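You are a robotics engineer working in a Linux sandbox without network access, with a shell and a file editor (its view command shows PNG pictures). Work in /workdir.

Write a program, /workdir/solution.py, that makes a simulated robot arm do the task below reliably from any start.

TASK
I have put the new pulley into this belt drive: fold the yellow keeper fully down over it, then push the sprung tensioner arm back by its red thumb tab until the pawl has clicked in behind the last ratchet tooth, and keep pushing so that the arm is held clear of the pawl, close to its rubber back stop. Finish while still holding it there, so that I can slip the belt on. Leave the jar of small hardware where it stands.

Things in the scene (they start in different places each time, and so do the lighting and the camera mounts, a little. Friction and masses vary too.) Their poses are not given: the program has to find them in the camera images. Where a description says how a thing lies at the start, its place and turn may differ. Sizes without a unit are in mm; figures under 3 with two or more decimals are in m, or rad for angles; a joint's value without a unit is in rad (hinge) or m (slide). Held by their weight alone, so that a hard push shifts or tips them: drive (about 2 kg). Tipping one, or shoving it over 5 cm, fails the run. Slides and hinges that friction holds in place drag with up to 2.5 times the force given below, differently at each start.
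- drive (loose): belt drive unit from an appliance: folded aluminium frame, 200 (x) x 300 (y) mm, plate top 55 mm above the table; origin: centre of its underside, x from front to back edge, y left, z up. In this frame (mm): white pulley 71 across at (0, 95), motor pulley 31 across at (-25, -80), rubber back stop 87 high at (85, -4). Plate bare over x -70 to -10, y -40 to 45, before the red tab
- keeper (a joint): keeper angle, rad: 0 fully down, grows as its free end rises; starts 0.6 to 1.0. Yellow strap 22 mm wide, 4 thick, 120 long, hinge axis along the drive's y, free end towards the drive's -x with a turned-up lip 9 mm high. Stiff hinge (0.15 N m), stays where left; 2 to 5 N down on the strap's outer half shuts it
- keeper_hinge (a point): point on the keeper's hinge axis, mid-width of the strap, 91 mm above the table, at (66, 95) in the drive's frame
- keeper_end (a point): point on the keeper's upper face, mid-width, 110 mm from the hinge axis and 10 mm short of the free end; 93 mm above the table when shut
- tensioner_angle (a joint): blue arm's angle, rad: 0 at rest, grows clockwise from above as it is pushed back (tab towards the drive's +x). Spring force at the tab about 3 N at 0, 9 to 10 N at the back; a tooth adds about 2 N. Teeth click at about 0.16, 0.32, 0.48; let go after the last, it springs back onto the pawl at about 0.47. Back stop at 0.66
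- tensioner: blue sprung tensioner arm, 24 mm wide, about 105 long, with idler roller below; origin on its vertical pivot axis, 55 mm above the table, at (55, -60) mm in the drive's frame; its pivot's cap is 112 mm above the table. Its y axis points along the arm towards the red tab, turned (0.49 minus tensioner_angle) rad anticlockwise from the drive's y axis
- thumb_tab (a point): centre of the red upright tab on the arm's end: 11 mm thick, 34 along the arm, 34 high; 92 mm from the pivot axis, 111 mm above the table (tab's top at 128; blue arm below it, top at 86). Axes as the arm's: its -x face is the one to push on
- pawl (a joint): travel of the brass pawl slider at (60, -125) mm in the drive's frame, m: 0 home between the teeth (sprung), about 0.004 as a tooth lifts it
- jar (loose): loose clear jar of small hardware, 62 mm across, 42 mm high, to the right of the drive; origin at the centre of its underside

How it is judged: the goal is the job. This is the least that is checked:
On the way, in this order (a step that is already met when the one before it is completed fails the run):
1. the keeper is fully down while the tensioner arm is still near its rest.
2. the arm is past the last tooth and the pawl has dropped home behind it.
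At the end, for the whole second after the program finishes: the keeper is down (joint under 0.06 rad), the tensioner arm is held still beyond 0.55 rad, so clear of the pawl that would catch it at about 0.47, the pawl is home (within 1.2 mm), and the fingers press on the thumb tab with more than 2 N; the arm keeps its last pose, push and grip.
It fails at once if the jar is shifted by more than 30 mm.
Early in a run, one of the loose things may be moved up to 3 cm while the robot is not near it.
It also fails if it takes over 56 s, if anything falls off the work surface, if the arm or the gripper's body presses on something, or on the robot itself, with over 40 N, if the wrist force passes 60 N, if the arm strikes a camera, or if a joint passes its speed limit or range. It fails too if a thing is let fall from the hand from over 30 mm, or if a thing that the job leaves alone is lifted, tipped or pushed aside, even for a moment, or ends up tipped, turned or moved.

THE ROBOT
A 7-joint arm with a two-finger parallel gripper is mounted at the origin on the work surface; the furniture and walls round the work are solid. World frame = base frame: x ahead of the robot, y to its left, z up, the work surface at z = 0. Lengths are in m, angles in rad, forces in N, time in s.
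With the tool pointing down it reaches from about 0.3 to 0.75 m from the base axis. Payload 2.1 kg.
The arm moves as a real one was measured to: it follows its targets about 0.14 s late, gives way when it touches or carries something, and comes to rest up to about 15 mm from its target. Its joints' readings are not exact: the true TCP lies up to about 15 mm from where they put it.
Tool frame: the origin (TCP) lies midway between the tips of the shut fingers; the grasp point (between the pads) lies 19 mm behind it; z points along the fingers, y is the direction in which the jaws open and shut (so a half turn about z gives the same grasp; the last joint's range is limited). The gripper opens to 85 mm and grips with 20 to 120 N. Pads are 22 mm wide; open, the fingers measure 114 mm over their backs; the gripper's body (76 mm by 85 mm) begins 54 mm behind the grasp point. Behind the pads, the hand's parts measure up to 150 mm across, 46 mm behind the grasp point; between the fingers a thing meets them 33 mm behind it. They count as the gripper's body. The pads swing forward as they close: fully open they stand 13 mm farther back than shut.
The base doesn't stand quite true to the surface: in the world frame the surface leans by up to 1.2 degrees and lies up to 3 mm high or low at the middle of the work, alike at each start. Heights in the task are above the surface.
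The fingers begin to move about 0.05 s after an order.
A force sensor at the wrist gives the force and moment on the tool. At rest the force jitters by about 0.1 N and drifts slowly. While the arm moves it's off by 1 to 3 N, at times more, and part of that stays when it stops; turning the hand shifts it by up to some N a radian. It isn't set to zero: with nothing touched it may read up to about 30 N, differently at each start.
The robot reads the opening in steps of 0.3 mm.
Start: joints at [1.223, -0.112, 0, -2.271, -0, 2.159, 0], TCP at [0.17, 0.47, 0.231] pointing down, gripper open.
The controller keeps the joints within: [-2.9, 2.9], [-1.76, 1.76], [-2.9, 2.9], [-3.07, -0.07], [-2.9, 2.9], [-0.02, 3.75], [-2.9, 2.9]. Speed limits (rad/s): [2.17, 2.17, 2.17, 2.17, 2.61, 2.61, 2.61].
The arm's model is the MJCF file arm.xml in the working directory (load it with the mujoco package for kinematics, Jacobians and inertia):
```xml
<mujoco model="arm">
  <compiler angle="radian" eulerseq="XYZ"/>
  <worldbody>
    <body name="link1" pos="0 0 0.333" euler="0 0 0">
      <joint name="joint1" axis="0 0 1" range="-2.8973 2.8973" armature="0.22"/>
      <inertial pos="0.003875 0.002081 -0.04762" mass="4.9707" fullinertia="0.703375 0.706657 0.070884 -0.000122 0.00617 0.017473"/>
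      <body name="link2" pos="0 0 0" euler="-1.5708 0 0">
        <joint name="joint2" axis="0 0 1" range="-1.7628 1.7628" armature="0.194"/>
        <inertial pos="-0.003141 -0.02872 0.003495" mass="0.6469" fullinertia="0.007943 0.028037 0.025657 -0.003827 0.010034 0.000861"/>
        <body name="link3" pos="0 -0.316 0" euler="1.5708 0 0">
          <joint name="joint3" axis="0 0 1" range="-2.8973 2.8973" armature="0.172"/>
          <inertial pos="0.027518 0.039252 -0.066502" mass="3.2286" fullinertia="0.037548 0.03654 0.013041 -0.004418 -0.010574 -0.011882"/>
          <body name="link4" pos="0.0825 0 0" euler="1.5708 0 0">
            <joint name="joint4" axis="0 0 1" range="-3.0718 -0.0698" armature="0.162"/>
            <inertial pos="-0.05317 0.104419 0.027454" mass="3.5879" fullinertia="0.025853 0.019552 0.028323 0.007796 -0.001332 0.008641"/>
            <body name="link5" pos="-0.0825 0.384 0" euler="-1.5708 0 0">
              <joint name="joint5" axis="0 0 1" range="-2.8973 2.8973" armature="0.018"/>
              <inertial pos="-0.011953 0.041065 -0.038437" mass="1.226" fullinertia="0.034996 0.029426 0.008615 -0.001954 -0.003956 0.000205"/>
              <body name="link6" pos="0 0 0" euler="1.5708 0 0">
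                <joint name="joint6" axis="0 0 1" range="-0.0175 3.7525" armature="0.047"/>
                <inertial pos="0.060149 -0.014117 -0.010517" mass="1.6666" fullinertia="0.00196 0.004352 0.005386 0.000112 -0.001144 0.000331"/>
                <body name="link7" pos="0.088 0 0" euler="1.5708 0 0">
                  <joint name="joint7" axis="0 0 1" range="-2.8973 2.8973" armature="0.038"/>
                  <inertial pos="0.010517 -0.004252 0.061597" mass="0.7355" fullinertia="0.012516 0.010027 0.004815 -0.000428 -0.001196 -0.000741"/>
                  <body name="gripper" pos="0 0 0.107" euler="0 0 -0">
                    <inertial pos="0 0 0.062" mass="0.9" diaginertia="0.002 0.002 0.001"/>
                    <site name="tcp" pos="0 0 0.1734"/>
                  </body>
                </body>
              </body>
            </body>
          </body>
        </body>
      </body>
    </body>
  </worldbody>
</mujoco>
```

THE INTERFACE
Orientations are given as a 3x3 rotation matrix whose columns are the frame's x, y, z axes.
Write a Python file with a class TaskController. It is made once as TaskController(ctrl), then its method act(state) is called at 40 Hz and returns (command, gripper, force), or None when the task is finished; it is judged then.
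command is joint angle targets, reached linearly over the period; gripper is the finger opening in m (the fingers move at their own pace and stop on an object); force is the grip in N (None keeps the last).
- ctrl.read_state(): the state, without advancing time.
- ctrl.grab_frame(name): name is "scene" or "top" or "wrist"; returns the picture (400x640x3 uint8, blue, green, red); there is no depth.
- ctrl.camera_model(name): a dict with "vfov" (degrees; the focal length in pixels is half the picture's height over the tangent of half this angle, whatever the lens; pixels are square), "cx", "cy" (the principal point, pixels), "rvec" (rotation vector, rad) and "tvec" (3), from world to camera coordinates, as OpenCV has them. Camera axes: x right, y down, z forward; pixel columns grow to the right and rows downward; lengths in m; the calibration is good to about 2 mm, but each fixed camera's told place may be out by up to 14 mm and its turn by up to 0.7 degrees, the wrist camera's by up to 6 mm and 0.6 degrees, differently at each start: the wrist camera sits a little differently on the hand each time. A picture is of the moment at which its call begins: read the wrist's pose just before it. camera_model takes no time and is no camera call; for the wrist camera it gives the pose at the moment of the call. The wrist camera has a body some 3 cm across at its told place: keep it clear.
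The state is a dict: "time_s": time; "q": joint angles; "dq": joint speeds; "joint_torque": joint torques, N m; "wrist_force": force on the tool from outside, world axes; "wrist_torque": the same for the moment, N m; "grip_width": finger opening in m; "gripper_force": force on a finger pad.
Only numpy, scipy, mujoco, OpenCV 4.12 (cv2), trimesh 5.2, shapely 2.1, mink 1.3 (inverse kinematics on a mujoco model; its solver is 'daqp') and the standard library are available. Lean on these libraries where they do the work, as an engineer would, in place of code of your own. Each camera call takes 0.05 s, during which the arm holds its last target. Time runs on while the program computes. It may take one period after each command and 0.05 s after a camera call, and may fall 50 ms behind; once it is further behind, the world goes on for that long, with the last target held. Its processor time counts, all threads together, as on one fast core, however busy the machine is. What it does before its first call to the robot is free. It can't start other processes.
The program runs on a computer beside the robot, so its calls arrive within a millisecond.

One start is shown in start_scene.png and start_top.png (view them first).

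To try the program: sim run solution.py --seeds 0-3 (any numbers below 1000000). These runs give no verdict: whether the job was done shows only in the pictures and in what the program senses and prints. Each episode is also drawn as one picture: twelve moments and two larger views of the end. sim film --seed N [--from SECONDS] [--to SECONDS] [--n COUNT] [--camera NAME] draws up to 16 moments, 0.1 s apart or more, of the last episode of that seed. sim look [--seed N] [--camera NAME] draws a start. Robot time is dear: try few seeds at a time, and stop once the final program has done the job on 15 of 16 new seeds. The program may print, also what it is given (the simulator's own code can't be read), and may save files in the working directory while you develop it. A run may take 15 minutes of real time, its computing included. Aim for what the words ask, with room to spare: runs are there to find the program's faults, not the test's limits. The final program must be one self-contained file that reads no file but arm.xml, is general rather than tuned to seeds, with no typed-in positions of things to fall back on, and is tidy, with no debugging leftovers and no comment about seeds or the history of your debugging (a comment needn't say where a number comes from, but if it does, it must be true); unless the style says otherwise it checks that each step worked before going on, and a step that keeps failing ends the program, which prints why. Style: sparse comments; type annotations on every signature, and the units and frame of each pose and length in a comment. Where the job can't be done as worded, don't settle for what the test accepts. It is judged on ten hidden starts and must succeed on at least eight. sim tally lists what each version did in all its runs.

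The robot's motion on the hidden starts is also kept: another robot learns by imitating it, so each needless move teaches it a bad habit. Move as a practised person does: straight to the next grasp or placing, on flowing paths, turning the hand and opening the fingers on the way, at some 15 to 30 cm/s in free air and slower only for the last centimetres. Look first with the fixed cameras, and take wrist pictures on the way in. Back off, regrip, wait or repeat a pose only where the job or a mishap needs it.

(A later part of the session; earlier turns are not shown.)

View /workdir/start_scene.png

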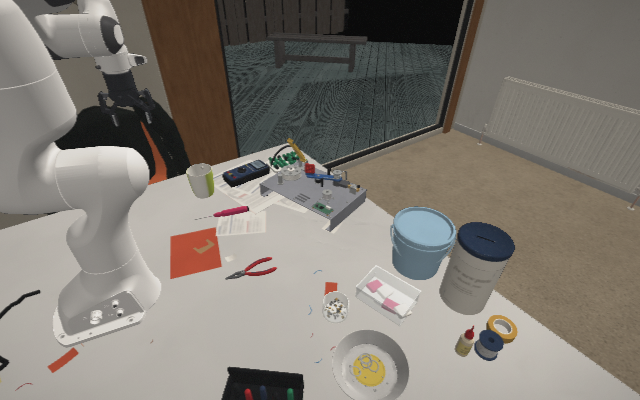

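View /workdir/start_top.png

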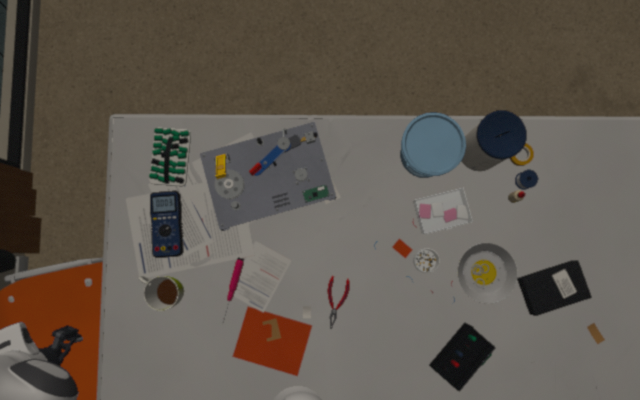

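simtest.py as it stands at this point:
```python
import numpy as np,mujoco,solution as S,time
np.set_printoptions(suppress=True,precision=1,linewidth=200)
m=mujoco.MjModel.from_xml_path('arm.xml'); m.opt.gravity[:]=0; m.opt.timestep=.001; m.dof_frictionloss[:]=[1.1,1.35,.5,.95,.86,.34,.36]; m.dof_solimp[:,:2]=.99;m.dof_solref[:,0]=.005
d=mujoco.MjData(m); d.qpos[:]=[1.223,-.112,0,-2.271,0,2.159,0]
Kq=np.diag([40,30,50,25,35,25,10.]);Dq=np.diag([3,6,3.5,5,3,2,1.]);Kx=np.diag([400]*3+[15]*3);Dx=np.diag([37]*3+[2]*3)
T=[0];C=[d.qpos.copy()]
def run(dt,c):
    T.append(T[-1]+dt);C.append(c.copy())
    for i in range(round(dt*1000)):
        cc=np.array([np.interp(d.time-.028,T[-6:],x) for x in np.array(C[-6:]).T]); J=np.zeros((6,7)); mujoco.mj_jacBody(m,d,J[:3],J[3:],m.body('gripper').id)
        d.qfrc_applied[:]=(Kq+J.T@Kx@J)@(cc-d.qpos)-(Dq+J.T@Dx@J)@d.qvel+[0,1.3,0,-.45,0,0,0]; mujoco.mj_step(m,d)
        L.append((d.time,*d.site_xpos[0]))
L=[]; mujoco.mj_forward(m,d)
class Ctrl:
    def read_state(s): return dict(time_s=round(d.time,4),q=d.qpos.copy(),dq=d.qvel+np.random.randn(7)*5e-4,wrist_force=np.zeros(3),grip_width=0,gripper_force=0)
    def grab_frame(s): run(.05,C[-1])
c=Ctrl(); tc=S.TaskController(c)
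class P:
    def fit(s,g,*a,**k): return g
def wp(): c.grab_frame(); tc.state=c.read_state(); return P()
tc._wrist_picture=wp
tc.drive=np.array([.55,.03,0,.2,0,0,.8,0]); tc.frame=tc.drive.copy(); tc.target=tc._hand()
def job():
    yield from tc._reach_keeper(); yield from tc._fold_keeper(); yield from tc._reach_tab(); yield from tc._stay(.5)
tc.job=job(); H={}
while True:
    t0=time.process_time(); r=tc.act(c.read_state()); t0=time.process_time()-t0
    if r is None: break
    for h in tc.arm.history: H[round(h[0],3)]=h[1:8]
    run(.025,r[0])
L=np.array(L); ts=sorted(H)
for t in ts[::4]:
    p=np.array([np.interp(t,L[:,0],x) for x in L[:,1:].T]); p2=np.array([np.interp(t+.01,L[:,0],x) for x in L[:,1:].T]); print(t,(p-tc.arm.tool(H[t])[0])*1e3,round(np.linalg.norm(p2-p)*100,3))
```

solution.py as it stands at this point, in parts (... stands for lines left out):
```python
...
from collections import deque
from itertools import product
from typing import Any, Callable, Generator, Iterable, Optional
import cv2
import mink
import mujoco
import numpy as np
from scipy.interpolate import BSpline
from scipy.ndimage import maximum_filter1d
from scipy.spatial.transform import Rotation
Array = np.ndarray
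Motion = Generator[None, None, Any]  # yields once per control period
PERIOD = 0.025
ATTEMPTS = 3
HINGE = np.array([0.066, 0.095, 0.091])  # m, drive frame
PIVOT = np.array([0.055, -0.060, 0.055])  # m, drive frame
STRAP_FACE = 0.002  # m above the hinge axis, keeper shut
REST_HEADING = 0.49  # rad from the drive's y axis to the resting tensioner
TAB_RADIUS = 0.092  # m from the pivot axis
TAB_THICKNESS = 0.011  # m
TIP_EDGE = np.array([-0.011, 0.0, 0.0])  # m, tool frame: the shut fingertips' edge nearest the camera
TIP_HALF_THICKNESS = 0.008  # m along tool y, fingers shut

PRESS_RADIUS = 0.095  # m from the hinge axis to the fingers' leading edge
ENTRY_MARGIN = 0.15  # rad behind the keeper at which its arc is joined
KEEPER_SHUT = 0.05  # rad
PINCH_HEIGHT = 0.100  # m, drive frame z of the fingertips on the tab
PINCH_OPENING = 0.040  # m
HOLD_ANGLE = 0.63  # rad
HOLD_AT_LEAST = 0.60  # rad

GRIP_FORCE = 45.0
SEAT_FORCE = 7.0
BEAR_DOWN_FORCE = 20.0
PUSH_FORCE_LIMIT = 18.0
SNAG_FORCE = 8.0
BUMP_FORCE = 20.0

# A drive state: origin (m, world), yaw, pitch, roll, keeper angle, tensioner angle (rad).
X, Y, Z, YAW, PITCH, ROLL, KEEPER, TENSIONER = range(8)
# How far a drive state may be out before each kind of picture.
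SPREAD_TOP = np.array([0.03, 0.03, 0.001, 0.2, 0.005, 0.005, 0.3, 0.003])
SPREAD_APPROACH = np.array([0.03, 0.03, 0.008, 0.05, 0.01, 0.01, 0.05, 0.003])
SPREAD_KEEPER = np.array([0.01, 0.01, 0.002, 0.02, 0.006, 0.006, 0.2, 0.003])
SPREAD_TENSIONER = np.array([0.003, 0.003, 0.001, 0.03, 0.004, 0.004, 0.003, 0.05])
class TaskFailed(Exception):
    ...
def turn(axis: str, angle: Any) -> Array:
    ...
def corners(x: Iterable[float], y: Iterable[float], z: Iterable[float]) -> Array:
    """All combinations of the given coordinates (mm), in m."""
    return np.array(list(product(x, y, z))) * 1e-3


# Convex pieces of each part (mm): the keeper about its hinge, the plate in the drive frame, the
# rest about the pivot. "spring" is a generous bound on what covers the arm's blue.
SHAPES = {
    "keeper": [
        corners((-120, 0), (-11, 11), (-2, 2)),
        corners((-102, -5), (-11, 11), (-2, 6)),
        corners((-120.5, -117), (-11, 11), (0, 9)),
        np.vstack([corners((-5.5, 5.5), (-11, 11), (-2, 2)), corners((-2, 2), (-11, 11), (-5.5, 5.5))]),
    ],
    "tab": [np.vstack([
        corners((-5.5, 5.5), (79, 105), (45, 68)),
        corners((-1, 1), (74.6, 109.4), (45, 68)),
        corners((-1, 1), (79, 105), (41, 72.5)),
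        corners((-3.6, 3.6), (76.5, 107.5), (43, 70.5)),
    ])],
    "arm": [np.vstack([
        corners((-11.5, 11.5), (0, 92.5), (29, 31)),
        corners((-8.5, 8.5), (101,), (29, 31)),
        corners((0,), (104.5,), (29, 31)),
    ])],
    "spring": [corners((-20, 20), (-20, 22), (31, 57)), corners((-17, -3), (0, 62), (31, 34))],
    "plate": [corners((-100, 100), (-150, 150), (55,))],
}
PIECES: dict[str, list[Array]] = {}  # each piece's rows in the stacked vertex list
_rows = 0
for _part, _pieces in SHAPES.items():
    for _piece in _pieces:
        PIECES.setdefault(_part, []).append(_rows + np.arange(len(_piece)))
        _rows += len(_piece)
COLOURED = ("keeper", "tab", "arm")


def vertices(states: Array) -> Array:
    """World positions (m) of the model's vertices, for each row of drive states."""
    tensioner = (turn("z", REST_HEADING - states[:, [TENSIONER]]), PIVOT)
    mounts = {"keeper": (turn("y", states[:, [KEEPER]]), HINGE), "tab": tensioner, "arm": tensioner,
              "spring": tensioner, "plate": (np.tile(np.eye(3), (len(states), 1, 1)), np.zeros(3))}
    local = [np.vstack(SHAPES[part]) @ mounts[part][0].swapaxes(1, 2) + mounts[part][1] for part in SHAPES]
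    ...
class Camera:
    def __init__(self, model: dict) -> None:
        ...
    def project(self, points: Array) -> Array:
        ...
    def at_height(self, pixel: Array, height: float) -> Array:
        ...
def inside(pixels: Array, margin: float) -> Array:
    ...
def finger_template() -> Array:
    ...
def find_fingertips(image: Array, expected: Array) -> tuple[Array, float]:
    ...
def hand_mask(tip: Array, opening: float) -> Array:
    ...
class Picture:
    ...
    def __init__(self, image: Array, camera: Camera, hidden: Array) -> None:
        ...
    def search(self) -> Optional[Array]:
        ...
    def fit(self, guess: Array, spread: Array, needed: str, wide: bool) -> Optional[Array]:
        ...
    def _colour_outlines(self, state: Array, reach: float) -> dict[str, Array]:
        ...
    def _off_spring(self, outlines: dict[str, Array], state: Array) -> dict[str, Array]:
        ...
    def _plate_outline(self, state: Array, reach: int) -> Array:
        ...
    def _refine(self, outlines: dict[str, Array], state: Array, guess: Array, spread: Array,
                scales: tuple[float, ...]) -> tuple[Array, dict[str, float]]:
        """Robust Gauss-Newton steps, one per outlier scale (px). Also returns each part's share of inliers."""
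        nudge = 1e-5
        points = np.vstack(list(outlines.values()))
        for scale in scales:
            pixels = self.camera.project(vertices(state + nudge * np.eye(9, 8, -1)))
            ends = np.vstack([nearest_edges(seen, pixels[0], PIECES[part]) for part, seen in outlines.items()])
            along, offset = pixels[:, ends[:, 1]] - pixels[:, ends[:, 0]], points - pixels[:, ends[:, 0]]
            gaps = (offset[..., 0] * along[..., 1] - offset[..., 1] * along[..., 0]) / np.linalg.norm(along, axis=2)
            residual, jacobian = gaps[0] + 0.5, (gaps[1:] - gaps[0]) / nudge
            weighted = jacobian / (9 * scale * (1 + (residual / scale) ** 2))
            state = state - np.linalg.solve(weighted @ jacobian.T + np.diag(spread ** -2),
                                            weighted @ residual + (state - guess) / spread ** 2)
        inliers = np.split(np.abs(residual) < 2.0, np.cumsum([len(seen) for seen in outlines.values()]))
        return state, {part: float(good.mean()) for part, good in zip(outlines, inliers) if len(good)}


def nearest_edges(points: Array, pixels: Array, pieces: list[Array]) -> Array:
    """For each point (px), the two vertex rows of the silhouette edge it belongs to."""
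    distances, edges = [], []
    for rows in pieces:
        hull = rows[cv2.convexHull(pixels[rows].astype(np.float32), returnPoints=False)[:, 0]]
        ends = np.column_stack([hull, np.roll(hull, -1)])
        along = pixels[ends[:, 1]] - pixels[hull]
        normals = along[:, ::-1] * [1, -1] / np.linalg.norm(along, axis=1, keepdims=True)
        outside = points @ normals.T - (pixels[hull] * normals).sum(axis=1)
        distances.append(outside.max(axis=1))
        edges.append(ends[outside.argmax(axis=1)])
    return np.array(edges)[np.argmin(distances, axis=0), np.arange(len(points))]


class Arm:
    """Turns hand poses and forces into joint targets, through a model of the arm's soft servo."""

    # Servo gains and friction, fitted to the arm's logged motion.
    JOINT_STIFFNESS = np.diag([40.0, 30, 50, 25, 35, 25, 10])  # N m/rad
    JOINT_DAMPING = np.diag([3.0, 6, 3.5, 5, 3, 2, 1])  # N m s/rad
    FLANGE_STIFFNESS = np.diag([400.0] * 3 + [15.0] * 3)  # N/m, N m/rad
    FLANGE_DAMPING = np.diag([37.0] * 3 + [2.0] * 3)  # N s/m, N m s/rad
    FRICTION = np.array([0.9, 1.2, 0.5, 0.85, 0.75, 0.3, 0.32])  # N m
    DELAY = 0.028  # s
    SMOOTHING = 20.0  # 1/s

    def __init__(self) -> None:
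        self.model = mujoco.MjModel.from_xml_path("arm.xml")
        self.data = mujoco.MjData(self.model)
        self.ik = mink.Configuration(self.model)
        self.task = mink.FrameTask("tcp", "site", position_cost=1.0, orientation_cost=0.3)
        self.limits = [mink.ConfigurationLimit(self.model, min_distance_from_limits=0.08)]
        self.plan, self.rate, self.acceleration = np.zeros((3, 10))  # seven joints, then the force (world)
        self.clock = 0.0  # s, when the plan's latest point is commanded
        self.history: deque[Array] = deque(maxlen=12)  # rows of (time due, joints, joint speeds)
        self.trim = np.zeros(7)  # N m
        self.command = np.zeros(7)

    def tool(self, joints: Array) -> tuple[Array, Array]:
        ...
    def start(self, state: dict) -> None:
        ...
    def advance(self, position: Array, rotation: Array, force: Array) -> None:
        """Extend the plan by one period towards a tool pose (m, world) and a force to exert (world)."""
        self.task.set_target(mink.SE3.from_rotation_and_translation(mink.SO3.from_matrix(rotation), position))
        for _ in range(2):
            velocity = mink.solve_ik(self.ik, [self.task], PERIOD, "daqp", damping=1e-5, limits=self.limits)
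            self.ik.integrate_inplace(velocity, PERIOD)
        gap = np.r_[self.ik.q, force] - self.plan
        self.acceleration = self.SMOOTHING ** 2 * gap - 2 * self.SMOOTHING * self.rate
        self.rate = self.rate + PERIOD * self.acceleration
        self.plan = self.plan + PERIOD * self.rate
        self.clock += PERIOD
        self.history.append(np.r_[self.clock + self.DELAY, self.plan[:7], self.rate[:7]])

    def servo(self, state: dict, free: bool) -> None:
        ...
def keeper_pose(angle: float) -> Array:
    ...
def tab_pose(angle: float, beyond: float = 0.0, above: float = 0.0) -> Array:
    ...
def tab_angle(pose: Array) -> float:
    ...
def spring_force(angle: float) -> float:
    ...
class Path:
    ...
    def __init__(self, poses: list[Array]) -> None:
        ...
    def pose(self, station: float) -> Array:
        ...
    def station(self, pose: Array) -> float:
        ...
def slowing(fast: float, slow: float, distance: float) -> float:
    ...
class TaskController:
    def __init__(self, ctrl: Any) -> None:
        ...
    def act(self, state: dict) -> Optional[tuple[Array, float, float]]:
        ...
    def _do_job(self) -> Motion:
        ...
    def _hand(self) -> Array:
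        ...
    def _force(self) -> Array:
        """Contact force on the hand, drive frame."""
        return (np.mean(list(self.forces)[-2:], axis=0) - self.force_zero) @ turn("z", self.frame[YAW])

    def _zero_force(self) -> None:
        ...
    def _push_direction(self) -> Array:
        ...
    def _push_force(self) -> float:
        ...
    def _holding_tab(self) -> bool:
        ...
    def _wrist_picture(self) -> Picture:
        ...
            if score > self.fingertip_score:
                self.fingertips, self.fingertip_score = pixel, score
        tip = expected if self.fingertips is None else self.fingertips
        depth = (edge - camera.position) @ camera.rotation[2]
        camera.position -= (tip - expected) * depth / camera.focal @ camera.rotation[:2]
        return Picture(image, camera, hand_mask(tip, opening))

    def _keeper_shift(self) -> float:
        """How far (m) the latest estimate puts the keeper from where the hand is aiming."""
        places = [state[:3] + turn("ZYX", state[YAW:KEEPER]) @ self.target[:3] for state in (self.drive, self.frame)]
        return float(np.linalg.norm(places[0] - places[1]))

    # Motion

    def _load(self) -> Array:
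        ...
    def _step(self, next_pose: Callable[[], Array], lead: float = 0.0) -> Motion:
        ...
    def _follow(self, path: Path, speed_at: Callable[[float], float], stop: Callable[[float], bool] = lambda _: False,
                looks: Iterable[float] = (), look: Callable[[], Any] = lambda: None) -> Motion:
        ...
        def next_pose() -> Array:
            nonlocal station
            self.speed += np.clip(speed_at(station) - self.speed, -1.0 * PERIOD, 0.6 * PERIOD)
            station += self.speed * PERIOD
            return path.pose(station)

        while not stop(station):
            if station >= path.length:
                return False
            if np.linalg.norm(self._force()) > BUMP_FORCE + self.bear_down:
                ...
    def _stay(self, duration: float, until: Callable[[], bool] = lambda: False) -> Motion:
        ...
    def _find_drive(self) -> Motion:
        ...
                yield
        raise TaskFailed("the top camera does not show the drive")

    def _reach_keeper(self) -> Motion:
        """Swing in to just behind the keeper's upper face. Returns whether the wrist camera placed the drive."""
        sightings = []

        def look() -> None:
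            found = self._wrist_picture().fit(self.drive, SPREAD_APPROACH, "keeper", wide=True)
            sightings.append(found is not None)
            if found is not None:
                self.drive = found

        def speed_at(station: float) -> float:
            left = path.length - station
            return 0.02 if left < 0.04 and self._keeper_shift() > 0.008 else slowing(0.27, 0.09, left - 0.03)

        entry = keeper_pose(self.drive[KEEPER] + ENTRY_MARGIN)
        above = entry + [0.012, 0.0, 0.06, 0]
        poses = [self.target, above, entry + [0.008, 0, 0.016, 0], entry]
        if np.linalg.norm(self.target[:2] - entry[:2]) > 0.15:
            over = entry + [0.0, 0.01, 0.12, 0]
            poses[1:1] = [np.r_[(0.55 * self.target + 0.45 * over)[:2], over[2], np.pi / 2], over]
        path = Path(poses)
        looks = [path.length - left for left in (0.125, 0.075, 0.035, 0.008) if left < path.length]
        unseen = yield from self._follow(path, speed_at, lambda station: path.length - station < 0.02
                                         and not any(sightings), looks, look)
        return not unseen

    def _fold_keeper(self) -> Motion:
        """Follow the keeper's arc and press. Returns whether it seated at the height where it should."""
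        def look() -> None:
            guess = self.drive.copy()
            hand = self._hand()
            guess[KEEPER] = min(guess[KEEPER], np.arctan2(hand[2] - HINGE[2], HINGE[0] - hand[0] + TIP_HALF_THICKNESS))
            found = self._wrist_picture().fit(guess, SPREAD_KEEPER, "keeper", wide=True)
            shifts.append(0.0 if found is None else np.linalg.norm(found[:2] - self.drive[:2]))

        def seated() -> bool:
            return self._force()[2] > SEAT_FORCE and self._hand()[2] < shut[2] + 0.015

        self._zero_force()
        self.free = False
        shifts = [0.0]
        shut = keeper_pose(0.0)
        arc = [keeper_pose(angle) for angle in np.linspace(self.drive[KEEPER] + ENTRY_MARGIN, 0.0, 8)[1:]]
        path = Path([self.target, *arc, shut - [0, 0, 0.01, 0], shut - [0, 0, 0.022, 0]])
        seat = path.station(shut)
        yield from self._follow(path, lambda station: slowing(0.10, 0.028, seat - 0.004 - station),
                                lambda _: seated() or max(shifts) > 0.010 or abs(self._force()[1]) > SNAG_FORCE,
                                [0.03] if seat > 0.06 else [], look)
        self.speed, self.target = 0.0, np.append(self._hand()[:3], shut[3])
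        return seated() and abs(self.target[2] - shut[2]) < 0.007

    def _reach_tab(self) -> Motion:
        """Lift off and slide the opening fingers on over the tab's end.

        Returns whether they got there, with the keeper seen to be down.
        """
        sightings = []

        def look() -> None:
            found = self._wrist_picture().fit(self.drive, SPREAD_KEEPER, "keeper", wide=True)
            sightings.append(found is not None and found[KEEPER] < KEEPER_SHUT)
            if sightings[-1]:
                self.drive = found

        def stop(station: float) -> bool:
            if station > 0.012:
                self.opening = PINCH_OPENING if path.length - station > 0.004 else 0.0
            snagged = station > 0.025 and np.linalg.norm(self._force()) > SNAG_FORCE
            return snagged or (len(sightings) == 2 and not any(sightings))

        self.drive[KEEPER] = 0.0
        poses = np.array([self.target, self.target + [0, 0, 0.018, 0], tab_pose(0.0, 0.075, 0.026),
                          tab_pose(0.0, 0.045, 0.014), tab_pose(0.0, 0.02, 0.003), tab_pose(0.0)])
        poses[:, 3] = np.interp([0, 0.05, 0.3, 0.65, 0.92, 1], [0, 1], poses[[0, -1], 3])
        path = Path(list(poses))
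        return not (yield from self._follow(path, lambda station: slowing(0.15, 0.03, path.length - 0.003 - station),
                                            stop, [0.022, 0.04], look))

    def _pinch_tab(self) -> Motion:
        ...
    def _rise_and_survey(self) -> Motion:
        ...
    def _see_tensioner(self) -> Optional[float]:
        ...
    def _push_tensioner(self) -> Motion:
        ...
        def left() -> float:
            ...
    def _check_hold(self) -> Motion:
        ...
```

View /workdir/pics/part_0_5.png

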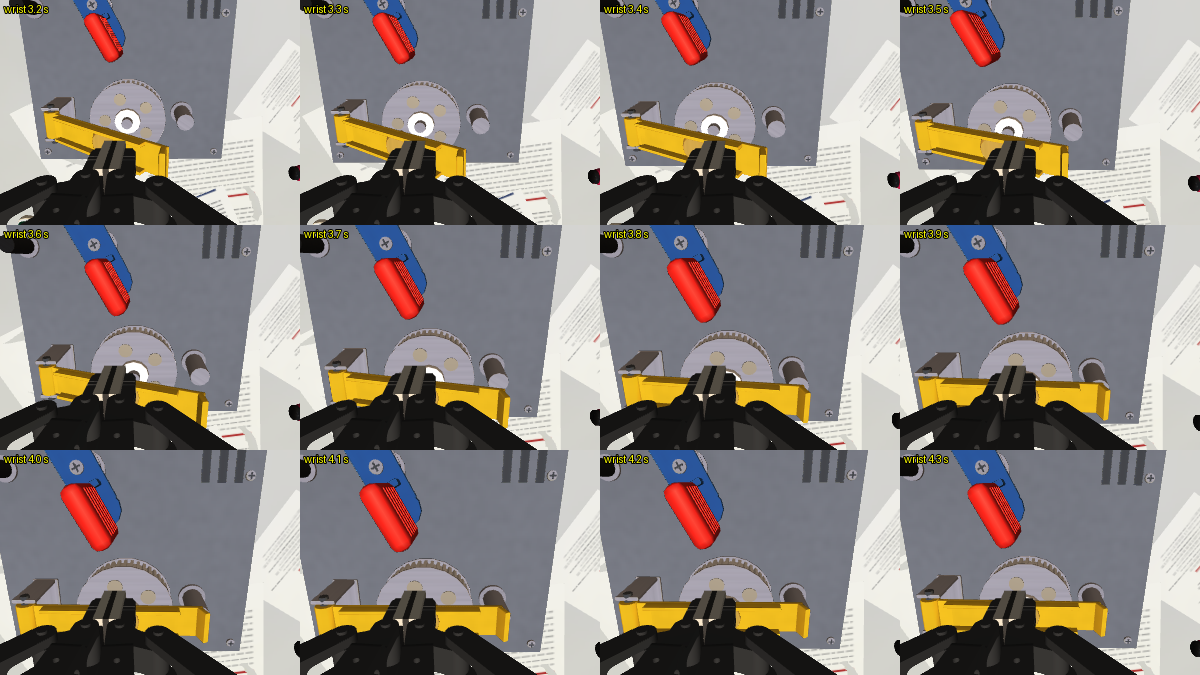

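```bash
cd /workdir; python - <<'E'
s=open('solution.py').read()
def rep(a,b):
    global s
    assert s.count(a)==1,a
    s=s.replace(a,b)
rep("KEEPER_SHUT = 0.05  # rad","KEEPER_SHUT = 0.06  # rad, as seen; pictures read a shut keeper up to 0.03 high")
rep("BUMP_FORCE = 20.0","BUMP_FORCE = 30.0")
rep("BUMP_FORCE + self.bear_down:","BUMP_FORCE + self.bear_down / 2:")
rep("(np.mean(list(self.forces)[-2:], axis=0) - self.force_zero)","(self.forces[-1] - self.force_zero)")
rep('''    def _keeper_shift(self) -> float:
        """How far (m) the latest estimate puts the keeper from where the hand is aiming."""
''','''    def _sight(self, spread: Array) -> bool:
        """Update the drive state from a wrist picture of the keeper, the tensioner being at rest."""
        found = self._wrist_picture().fit(self.drive, spread, "keeper", wide=True)
        if found is not None:
            self.drive = np.append(found[:TENSIONER], 0.0)
        return found is not None

    def _aim_error(self) -> float:
        """How far (m) the hand's target has yet to glide after the latest estimate."""
''')
rep('''        sightings = []

        def look() -> None:
            found = self._wrist_picture().fit(self.drive, SPREAD_APPROACH, "keeper", wide=True)
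            sightings.append(found is not None)
            if found is not None:
                self.drive = found

        def speed_at(station: float) -> float:
            left = path.length - station
            return 0.02 if left < 0.04 and self._keeper_shift() > 0.008 else slowing(0.27, 0.09, left - 0.03)

''','''        def speed_at(station: float) -> float:
            left = path.length - station
            if left < 0.04 and self._aim_error() > 0.008:
                return 0.03
            return slowing(np.clip(path.length / REACH_TIME, 0.17, 0.3), 0.09, left - 0.03)

        def blind(station: float) -> bool:
            return path.length - station < 0.015 and not any(sightings)

        sightings: list[bool] = []
''')
rep('''        unseen = yield from self._follow(path, speed_at, lambda station: path.length - station < 0.02
                                         and not any(sightings), looks, look)
        return not unseen
''','''        return not (yield from self._follow(path, speed_at, blind, looks,
                                            lambda: sightings.append(self._sight(SPREAD_APPROACH))))
''')
rep("PRESS_RADIUS = 0.095","REACH_TIME = 3.4  # s at cruising speed, from the start to the keeper\nPRESS_RADIUS = 0.095")
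rep("slowing(0.10, 0.028, seat - 0.004 - station)","slowing(0.10, 0.018, seat - 0.002 - station)")
rep("abs(self.target[2] - shut[2]) < 0.007","abs(self.target[2] - shut[2]) < 0.010")
rep('''        sightings = []

        def look() -> None:
            found = self._wrist_picture().fit(self.drive, SPREAD_KEEPER, "keeper", wide=True)
            sightings.append(found is not None and found[KEEPER] < KEEPER_SHUT)
            if sightings[-1]:
                self.drive = found

''','''        def look() -> None:
            angles.append(self.drive[KEEPER] if self._sight(SPREAD_KEEPER) else np.inf)

''')
rep('''            return snagged or (len(sightings) == 2 and not any(sightings))

        self.drive[KEEPER] = 0.0
''','''            lowest = min(angles, default=0.0)
            return snagged or (lowest > KEEPER_SHUT and (np.isfinite(lowest) or len(angles) == 2))

        angles: list[float] = []  # of the keeper in each picture, infinite if unseen
        self.drive[KEEPER] = 0.0
''')
open('solution.py','w').write(s)
E
cat > short.sh <<'E'
#!/bin/bash
cat solution.py hooks.py > dev.py; sim run dev.py --seeds $1 > d/out_$1.txt; grep -E "^seed.*(ran|fail)|peaks|id |False|survey|Giving|Keeper down|_reach_tab|_fold|Error|Trace|tips" d/out_$1.txt | sed 's/peaks.*: {/{/'
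E
chmod +x short.sh; ./short.sh 2,3,7,8,9,10 || true
```

```text
seed 2: ran (9.45 s)
  {'wrist_N': 21.86, 'joint_speed': 0.56}
    id -0_-2_-10
      3.77 _fold_keeper hand [27.4, 95.0, 179.9, 1570.6] F [-0.4, 0.6, -0.2] 0.0
      5.08 _reach_tab hand [-18.1, 93.8, 95.6, 1569.9] F [-3.1, -2.6, 13.3] -0.0
    Keeper down; holding the tensioner at 0.63 rad with 9 N.
    tips [252. 282.] 0.98 q7 min -2.18
seed 3: ran (9.05 s)
  {'wrist_N': 21.86, 'joint_speed': 0.58}
    id 3_0_0
      3.33 _fold_keeper hand [12.5, 96.1, 167.8, 1571.6] F [-0.1, -0.2, -0.2] 0.0
      4.62 _reach_tab hand [-21.1, 95.0, 91.0, 1569.6] F [-5.7, 0.3, 14.8] 0.0
    4.92 False ([490, 73, 10, 322, -34, 17, 10, -2], 'k133:0.78 t108:0.89 a87:0.68 p32:0.50') 0.016 
    Keeper down; holding the tensioner at 0.64 rad with 10 N.
    tips [248. 273.] 0.93 q7 min -2.31
seed 7: ran (9.2 s)
  {'wrist_N': 21.52, 'joint_speed': 0.53}
    id 2_-7_1
      3.42 _fold_keeper hand [17.4, 95.7, 172.9, 1569.7] F [-0.4, 0.4, 0.0] 0.0
      4.80 _reach_tab hand [-20.7, 94.5, 91.9, 1569.8] F [-5.2, -2.8, 15.3] 0.0
    5.22 False ([458, 85, 8, -25, -19, 24, 15, -2], 'k153:0.80 t140:0.88 a84:0.96 p65:0.49') 0.017 
    Keeper down; holding the tensioner at 0.63 rad with 8 N.
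    tips [243. 273.] 0.95 q7 min -1.87
seed 8: ran (9.95 s, 0.12 s of it while the program computed)
  {'wrist_N': 21.95, 'joint_speed': 0.49}
    id -0_0_6
      3.88 _fold_keeper hand [37.8, 94.2, 183.8, 1569.4] F [0.1, -0.6, -0.9] 0.0
      5.38 _reach_tab hand [-19.1, 95.5, 93.2, 1569.8] F [-3.3, -0.8, 10.4] -0.0
    Keeper down; holding the tensioner at 0.63 rad with 12 N.
    tips [242. 276.] 0.97 q7 min -2.17
seed 9: ran (9.35 s)
  {'wrist_N': 22.93, 'joint_speed': 0.62}
    id -4_-2_-5
      3.48 _fold_keeper hand [30.9, 95.4, 181.0, 1570.6] F [-0.4, 0.2, -1.2] 0.0
      4.92 _reach_tab hand [-20.7, 94.7, 92.7, 1569.3] F [-5.3, 2.1, 15.4] 0.0
    Keeper down; holding the tensioner at 0.62 rad with 10 N.
    tips [256. 273.] 0.94 q7 min -2.77
seed 10: ran (9.32 s)
  {'wrist_N': 21.23, 'joint_speed': 0.53}
    id 2_12_7
      3.75 _fold_keeper hand [25.2, 95.7, 178.9, 1569.6] F [0.2, -0.2, 0.5] 0.0
      4.95 _reach_tab hand [-18.0, 95.0, 97.1, 1570.3] F [-1.9, -2.4, 12.1] -0.0
    5.25 False ([507, 51, 4, -234, -23, 21, 8, -2], 'k130:0.80 t154:0.88 a100:0.66 p42:0.50') 0.016 
    Keeper down; holding the tensioner at 0.63 rad with 9 N.
    tips [239. 277.] 0.98 q7 min -1.83
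```

```bash
cd /workdir; grep -A3 "id -4_-2_-5" d/out_2,3*; python - <<'E'
import pickle,numpy as np
log,p=pickle.load(open('d/r_-4_-2_-5.pkl','rb'))
for l in log[::25]: print(round(l['t'],1),np.round(l['q'],2))
E
python - <<'E'
import pickle,cv2,numpy as np,solution as S
ims=[]
for i in ('3_0_0','2_-7_1','2_12_7'):
  for p in pickle.load(open(f'/workdir/d/r_{i}.pkl','rb'))[1]:
    if p['ok']: continue
    im=cv2.resize(cv2.convertScaleAbs(p['img'],alpha=1.4),None,fx=1.5,fy=1.5); c=S.Camera.__new__(S.Camera); vars(c).update(p['cam'])
    px=c.project(S.vertices(p['dbg'][1][0][None])[0])*1.5
    for k in S.PIECES:
        for r in S.PIECES[k]: cv2.polylines(im,[cv2.convexHull((px[r]*16).astype(np.int32))],True,(0,255,0),1,cv2.LINE_AA,4)
    for o in p['dbg'][0].values():
        for q in o: cv2.circle(im,tuple(np.round(q*1.5).astype(int)),1,(255,0,255),-1)
    ims.append(im)
cv2.imwrite('/workdir/m.png',np.vstack(ims))
E
```

View /workdir/m.png

```text
    id -4_-2_-5
    0.00 True ([513, 65, 0, 713, 0, 0, 894, 0], 'k57:1.00 t28:1.00 a24:1.00 p264:1.00') 0.016 
      0.00 _reach_keeper hand [6.5, 530.5, 231.3, 509.0] F [0.0, 0.0, 0.0] 0.0854
    2.55 True ([528, 70, 6, 721, -4, 1, 854, 0], 'k107:0.93 p108:1.00') 0.012 
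0.1 [ 1.22 -0.11 -0.   -2.27  0.    2.16 -0.  ]
0.7 [ 1.19 -0.21 -0.1  -2.32 -0.03  2.11 -0.49]
1.3 [ 1.15 -0.31 -0.26 -2.35 -0.09  2.04 -1.06]
1.9 [ 1.09 -0.34 -0.42 -2.32 -0.15  2.01 -1.48]
2.6 [ 1.03 -0.25 -0.6  -2.25 -0.16  2.03 -1.76]
3.3 [ 1.02 -0.07 -0.7  -2.29 -0.05  2.26 -1.94]
4.0 [ 1.   -0.1  -0.72 -2.46 -0.08  2.43 -1.95]
4.7 [ 1.   -0.01 -0.73 -2.54  0.02  2.57 -2.03]
5.4 [ 0.99 -0.03 -0.76 -2.49 -0.02  2.5  -2.25]
6.0 [ 0.91  0.19 -0.73 -2.31  0.23  2.47 -2.77]
6.7 [ 0.93  0.24 -0.73 -2.27  0.27  2.45 -2.56]
7.4 [ 0.97  0.33 -0.75 -2.16  0.36  2.4  -2.21]
8.1 [ 0.97  0.35 -0.75 -2.14  0.37  2.39 -2.16]
```

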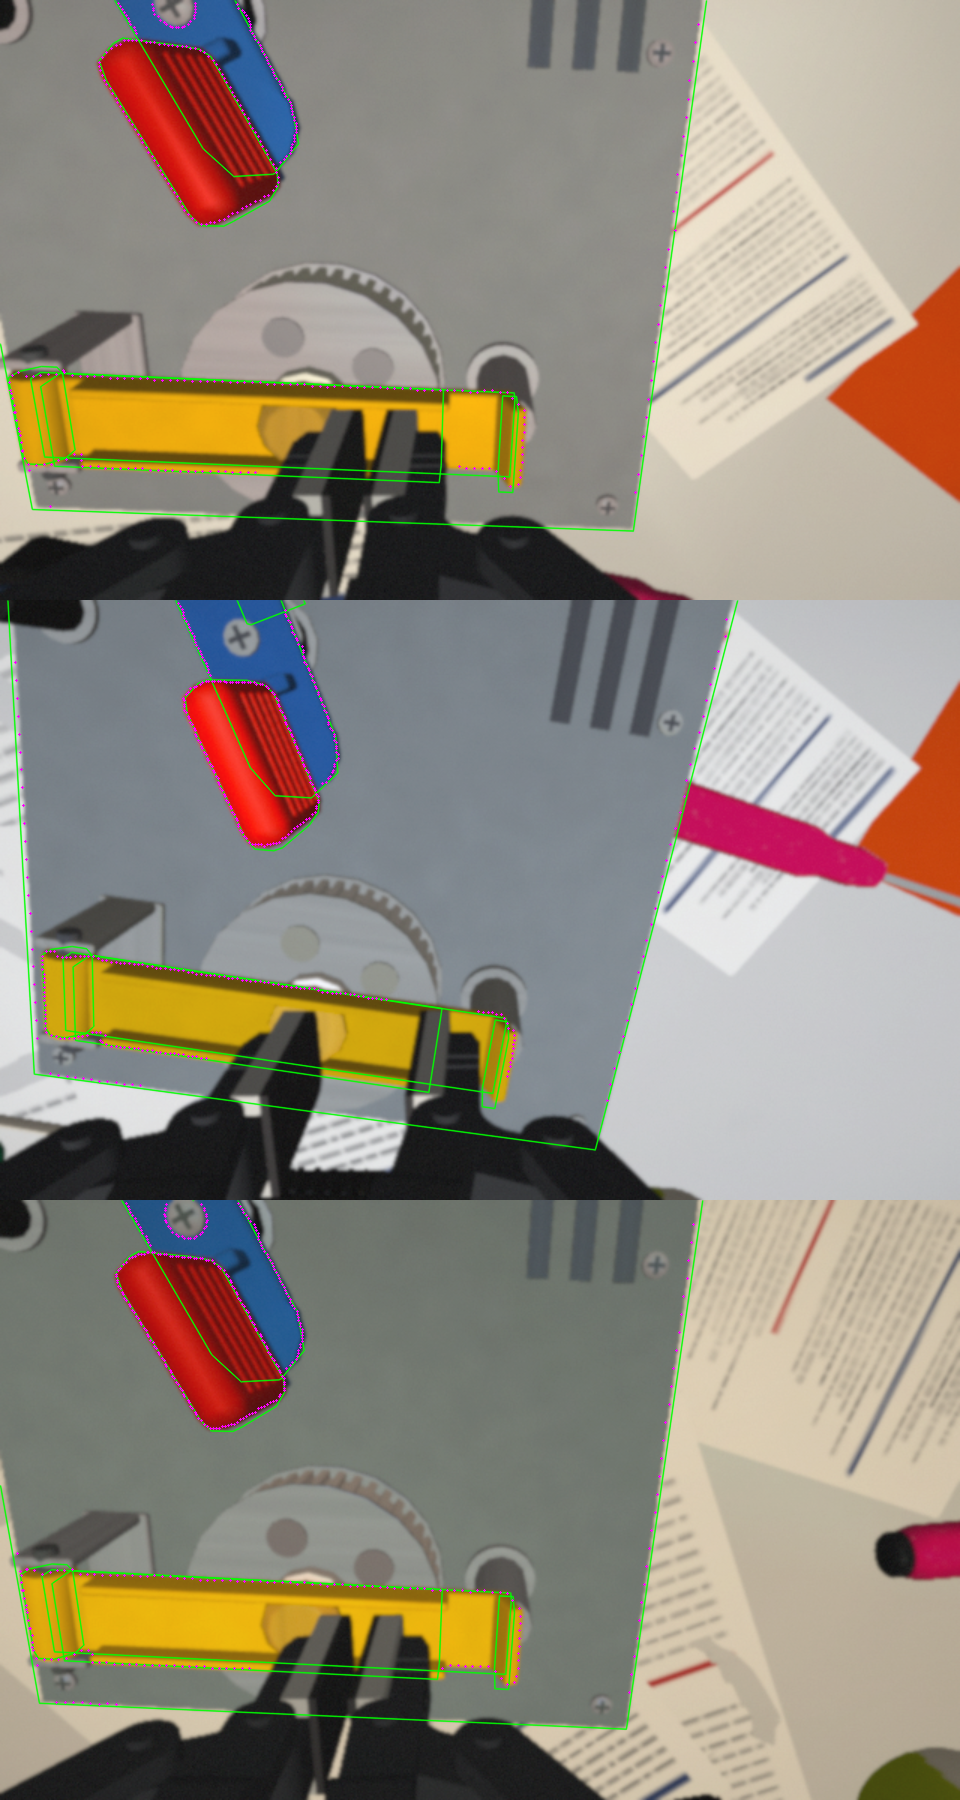

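```bash
cd /workdir; python - <<'E'
s=open('solution.py').read()
def rep(a,b):
    global s
    assert s.count(a)==1,a
    s=s.replace(a,b)
rep("np.abs(residual) < 2.0","np.abs(residual) < INLIER_GAP")
rep('COLOURED = ("keeper", "tab", "arm")\n','COLOURED = ("keeper", "tab", "arm")\nINLIER_GAP = 3.5  # px\n')
rep('''        self.limits = [mink.ConfigurationLimit(self.model, min_distance_from_limits=0.08)]
''','''        self.elbow_up = mink.PostureTask(self.model, cost=[0, 0, 0.1, 0, 0, 0, 0])
        self.elbow_up.set_target(np.zeros(7))
        self.limits = [mink.ConfigurationLimit(self.model, min_distance_from_limits=0.06)]
''')
rep('''        self.task.set_target(mink.SE3''','''        # With the elbow up, the last joint stands at the hand's bearing from the base less its yaw.
        twist = (np.arctan2(rotation[1, 0], rotation[0, 0]) - np.arctan2(position[1], position[0]) + 1) % (2 * np.pi) - 1
        rotation = turn("z", min(0.0, self.MAX_TWIST - twist)) @ rotation
        self.task.set_target(mink.SE3''')
rep('''            velocity = mink.solve_ik(self.ik, [self.task], PERIOD, "daqp", damping=1e-5, limits=self.limits)
''','''            velocity = mink.solve_ik(self.ik, [self.task, self.elbow_up], PERIOD, "daqp", 1e-5, limits=self.limits)
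''')
rep("    SMOOTHING = 20.0  # 1/s\n","    SMOOTHING = 20.0  # 1/s\n    MAX_TWIST = 2.8  # rad of the last joint\n")
open('solution.py','w').write(s)
t=open('simtest.py').read()
t=t.replace("tc.drive=np.array([.55,.03,0,.2,0,0,.8,0])","import sys; a=list(map(float,sys.argv[1:])); tc.drive=np.array([a[0],a[1],0,a[2],-.02,.02,a[3],0])")
t=t.replace("yield from tc._stay(.5)","yield from tc._stay(.2); tc._see_tensioner=lambda:0; yield from tc._push_tensioner()").replace("L.append((d.time,*d.site_xpos[0]))","L.append((d.time,*d.site_xpos[0])); Q.append(np.r_[d.qpos,d.qvel])").replace("L=[];","L=[];Q=[];")
t=t[:t.index("for t in ts[::4]")]+"""np.set_printoptions(precision=2);Q=np.array(Q)
E=[np.linalg.norm(np.array([np.interp(t,L[:,0],x) for x in L[:,1:].T])-tc.arm.tool(H[t])[0]) for t in ts[:-3]]
print(a,'T',round(d.time,1),'min',Q[:,:7].min(0),'max',Q[:,:7].max(0),'v',np.abs(Q[:,7:]).max(0),round(max(E)*1e3,1))
"""
open('simtest2.py','w').write(t)
E
for a in ".45 -.03 .9 .6" ".64 -.03 .9 1" ".64 .1 -.9 1" ".42 .1 -.9 .6" ".66 0 0 .8"; do python simtest2.py $a & done; wait
```

```text
[0.66, 0.0, 0.0, 0.8] T 9.1 min [ 0.02 -0.22 -0.   -2.33 -0.01  1.95 -2.05] max [ 1.22  0.69  0.   -1.46  0.02  2.39  0.  ] v [0.45 0.52 0.01 0.6  0.16 0.42 1.14] 3.7
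[0.64, 0.1, -0.9, 1.0] T 9.2 min [ 0.1  -0.16  0.   -2.28 -0.03  1.8  -0.99] max [ 1.23  0.72  0.   -1.13  0.    2.31  0.03] v [0.45 0.66 0.01 0.92 0.39 0.39 1.05] 3.8
[0.45, -0.03, 0.9, 0.6] T 8.7 min [-0.03 -0.64 -0.   -2.84  0.    1.99 -2.84] max [ 1.22  0.03  0.   -2.27  0.06  2.66 -0.  ] v [0.48 0.57 0.04 0.39 0.18 0.54 1.12] 3.5
[0.42, 0.1, -0.9, 0.6] T 8.5 min [ 0.14 -0.28  0.   -2.57 -0.03  2.09 -0.91] max [ 1.23  0.18  0.   -2.22  0.    2.59  0.07] v [0.37 0.44 0.01 0.35 0.39 0.43 1.1 ] 3.9
[0.64, -0.03, 0.9, 1.0] T 9.2 min [-0.02 -0.32 -0.   -2.37  0.    1.99 -2.84] max [ 1.22  0.51  0.   -1.77  0.05  2.49 -0.  ] v [0.44 0.46 0.   0.5  0.18 0.41 1.21] 3.4
```

```bash
cd /workdir; cat solution.py hooks.py > f1.py; cat >> f1.py <<'E'
BEAR_DOWN_FORCE=20.0
_B2=TaskController
class TaskController(_B2):
    once=True
    def _fold_keeper(s):
        if s.once:
            s.once=False; s.drive[:3]+=turn('z',s.drive[YAW])@[0,0.026,0]; wp=s._wrist_picture
            class N:
                def fit(*a,**k): return None
            s._wrist_picture=lambda:N()
            yield from s._stay(.5)
            r=yield from super()._fold_keeper(); s._wrist_picture=wp; return r
        return (yield from super()._fold_keeper())
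    def _push_tensioner(s):
        if s.bear_down==20: s.bear_down=0.01
        yield from super()._push_tensioner()
E
sim run f1.py --seeds 1; sim run f1.py --seeds 9
```

```text
seed 1: ran (14.32 s)
  peaks (forces smoothed over 0.04 s; joint_speed as a share of its limit): {'wrist_N': 11.57, 'joint_speed': 0.49}
  printed:
    id 1_-7_-3
    0.00 True ([580, 42, 0, 194, 1, 1, 729, 0], 'k83:1.00 t27:1.00 a19:1.00 p264:1.00') 0.022 
      0.00 _reach_keeper hand [-319.0, 498.9, 230.8, 1028.1] F [0.0, 0.0, 0.0] 0.0854
    2.90 True ([623, 20, 9, 207, -1, 16, 696, 0], 'k110:1.00 p102:1.00') 0.016 
    3.17 True ([623, 19, 7, 202, -23, 14, 730, -3], 'k126:0.99 t120:1.00 p120:1.00') 0.016 
    3.42 True ([624, 18, 8, 202, -30, 15, 738, -2], 'k150:0.95 t152:1.00 a122:0.98 p118:1.00') 0.020 
    3.73 True ([623, 18, 7, 201, -32, 16, 739, -1], 'k150:0.93 t87:1.00 a131:0.99 p96:1.00') 0.020 
      3.80 _fold_keeper hand [17.3, 91.2, 172.2, 1569.6] F [1.7, 0.9, -0.6] 0.0
      6.25 _rise_and_survey hand [-24.3, 93.9, 82.6, 1573.3] F [-9.4, 0.9, 14.3] 0.0
    7.88 True ([624, 18, 7, 202, -30, 15, 318, -1], 'k138:1.00 t120:1.00 a134:0.78 p125:1.00') 0.020 
      7.88 _reach_keeper hand [29.2, 96.6, 269.8, 1567.3] F [0.2, -0.1, 0.1] 0.0
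    8.12 True ([624, 18, 7, 202, -30, 13, 325, -1], 'k140:1.00 t120:1.00 a110:0.99 p130:1.00') 0.016 
    8.43 True ([624, 18, 7, 202, -30, 14, 331, 0], 'k160:0.99 t148:1.00 a124:0.98 p130:1.00') 0.016 
    8.70 True ([623, 18, 7, 202, -30, 17, 329, 0], 'k141:0.96 t93:0.98 a145:0.89 p108:1.00') 0.016 
    9.00 True ([623, 17, 8, 203, -29, 16, 327, -1], 'k137:0.91 t110:1.00 a82:0.84 p100:1.00') 0.020 
      9.07 _fold_keeper hand [-7.4, 94.1, 141.7, 1570.9] F [-0.0, -0.2, -0.4] 0.0
      9.90 _reach_tab hand [-20.7, 93.9, 93.3, 1569.3] F [-2.6, 0.5, 7.4] 0.0
    10.20 True ([623, 16, 9, 197, -31, 16, 2, -1], 'k159:0.85 t160:0.93 a96:0.79 p32:1.00') 0.024 
    10.32 True ([623, 17, 8, 194, -29, 17, 24, -2], 'k123:0.91 t141:1.00 a92:0.98 p65:1.00') 0.016 
      10.95 _pinch_tab hand [10.4, 23.9, 101.2, 2054.5] F [0.8, 1.5, 0.4] 0.0305
      11.10 _push_tensioner hand [12.4, 22.2, 100.9, 2061.1] F [-0.7, -2.6, -2.0] 0.0102
    11.72 True ([623, 16, 7, 201, -29, 17, 24, 260], 't50:1.00 a73:1.00 p63:1.00') 0.007 implied 0.298
    12.03 True ([623, 16, 7, 200, -29, 17, 24, 423], 't51:1.00 a74:1.00 p64:1.00') 0.009 implied 0.459
      12.55 _check_hold hand [67.4, 32.6, 100.5, 1443.8] F [-10.0, 1.0, 0.5] 0.0102
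    12.97 True ([622, 15, 7, 205, -32, 15, 23, 633], 'k101:0.95 t50:1.00 a74:1.00 p41:1.00') 0.010 implied 0.633
    Keeper down; holding the tensioner at 0.63 rad with 10 N.
      12.97  hand [68.3, 32.5, 100.5, 1433.1] F [-9.9, 0.8, -0.3] 0.0102
    tips [236. 279.] 0.96 q7 min -2.22
seed 1 drawn, picture: /workdir/pics/film_22_1.png
1 run
seed 9: ran (14.45 s)
  peaks (forces smoothed over 0.04 s; joint_speed as a share of its limit): {'wrist_N': 11.38, 'joint_speed': 0.51}
  printed:
    id -4_-2_-5
    0.00 True ([513, 65, 0, 713, 0, 0, 894, 0], 'k57:1.00 t28:1.00 a24:1.00 p264:1.00') 0.015 
      0.00 _reach_keeper hand [6.5, 530.5, 231.3, 509.0] F [0.0, 0.0, 0.0] 0.0854
    2.55 True ([529, 69, 7, 722, -4, -3, 854, 0], 'k108:0.99 p108:1.00') 0.012 
    2.83 True ([530, 69, 8, 719, -24, -5, 892, -2], 'k116:0.77 t125:1.00 a145:0.76 p122:1.00') 0.016 
    3.10 True ([530, 69, 9, 719, -31, -8, 898, -1], 'k149:0.67 t142:1.00 a75:1.00 p114:1.00') 0.020 
    3.40 True ([529, 69, 9, 719, -33, -8, 905, -1], 'k124:0.66 t81:1.00 a83:0.98 p95:1.00') 0.016 
      3.48 _fold_keeper hand [30.6, 90.5, 180.6, 1571.4] F [0.1, 1.5, -1.4] 0.0
      6.08 _rise_and_survey hand [-19.7, 98.5, 81.4, 1572.9] F [-4.8, 6.5, 10.7] -0.0
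    7.70 True ([529, 69, 9, 718, -30, -6, 753, -1], 'k119:0.97 t120:1.00 a125:0.80 p126:1.00') 0.016 
      7.70 _reach_keeper hand [28.7, 95.0, 269.9, 1573.1] F [0.1, -0.0, 0.2] 0.0
    8.05 True ([529, 69, 8, 719, -30, -4, 756, -2], 'k129:0.78 t124:1.00 a138:1.00 p129:1.00') 0.016 
    8.32 True ([529, 69, 9, 719, -30, -5, 759, -1], 'k121:0.65 t148:1.00 a76:1.00 p117:1.00') 0.020 
    8.60 True ([529, 69, 9, 718, -32, -7, 761, -1], 'k124:0.71 t85:1.00 a138:0.99 p94:1.00') 0.020 
      8.68 _fold_keeper hand [19.8, 95.2, 174.3, 1571.2] F [0.5, -0.0, -0.7] 0.0
    9.00 True ([529, 69, 10, 718, -34, -9, 712, -1], 'k115:0.87 t105:0.91 a155:0.85 p94:1.00') 0.020 
      10.00 _reach_tab hand [-20.3, 94.6, 92.7, 1569.9] F [-4.9, 1.7, 12.6] 0.0
    10.30 True ([529, 69, 11, 720, -33, -6, 23, -2], 'k131:0.81 t117:0.85 a128:0.52 p36:1.00') 0.019 
    10.43 True ([529, 69, 9, 717, -28, -5, 42, -1], 'k115:0.89 t147:0.78 a106:0.83 p65:1.00') 0.016 
      11.05 _pinch_tab hand [10.6, 24.2, 101.1, 2052.9] F [-0.1, 0.5, -0.5] 0.0305
      11.20 _push_tensioner hand [12.1, 21.9, 100.6, 2059.6] F [-2.4, 1.8, 4.3] 0.0102
    11.82 True ([529, 70, 8, 717, -29, -5, 42, 255], 't34:0.74 a63:0.87 p60:1.00') 0.006 implied 0.295
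    12.12 True ([527, 71, 8, 716, -29, -6, 42, 421], 't40:0.72 a65:0.85 p59:1.00') 0.005 implied 0.457
      12.68 _check_hold hand [67.5, 32.3, 100.7, 1437.5] F [-9.0, 3.0, 0.8] 0.0102
    13.10 True ([530, 67, 8, 713, -28, -6, 41, 625], 'k100:0.97 a68:0.82 p30:1.00') 0.008 implied 0.633
    Keeper down; holding the tensioner at 0.63 rad with 9 N.
      13.10  hand [68.3, 32.2, 100.7, 1428.0] F [-8.7, 2.5, -0.2] 0.0102
    tips [256. 272.] 0.96 q7 min -2.62
seed 9 drawn, picture: /workdir/pics/film_23_9.png
1 run
```

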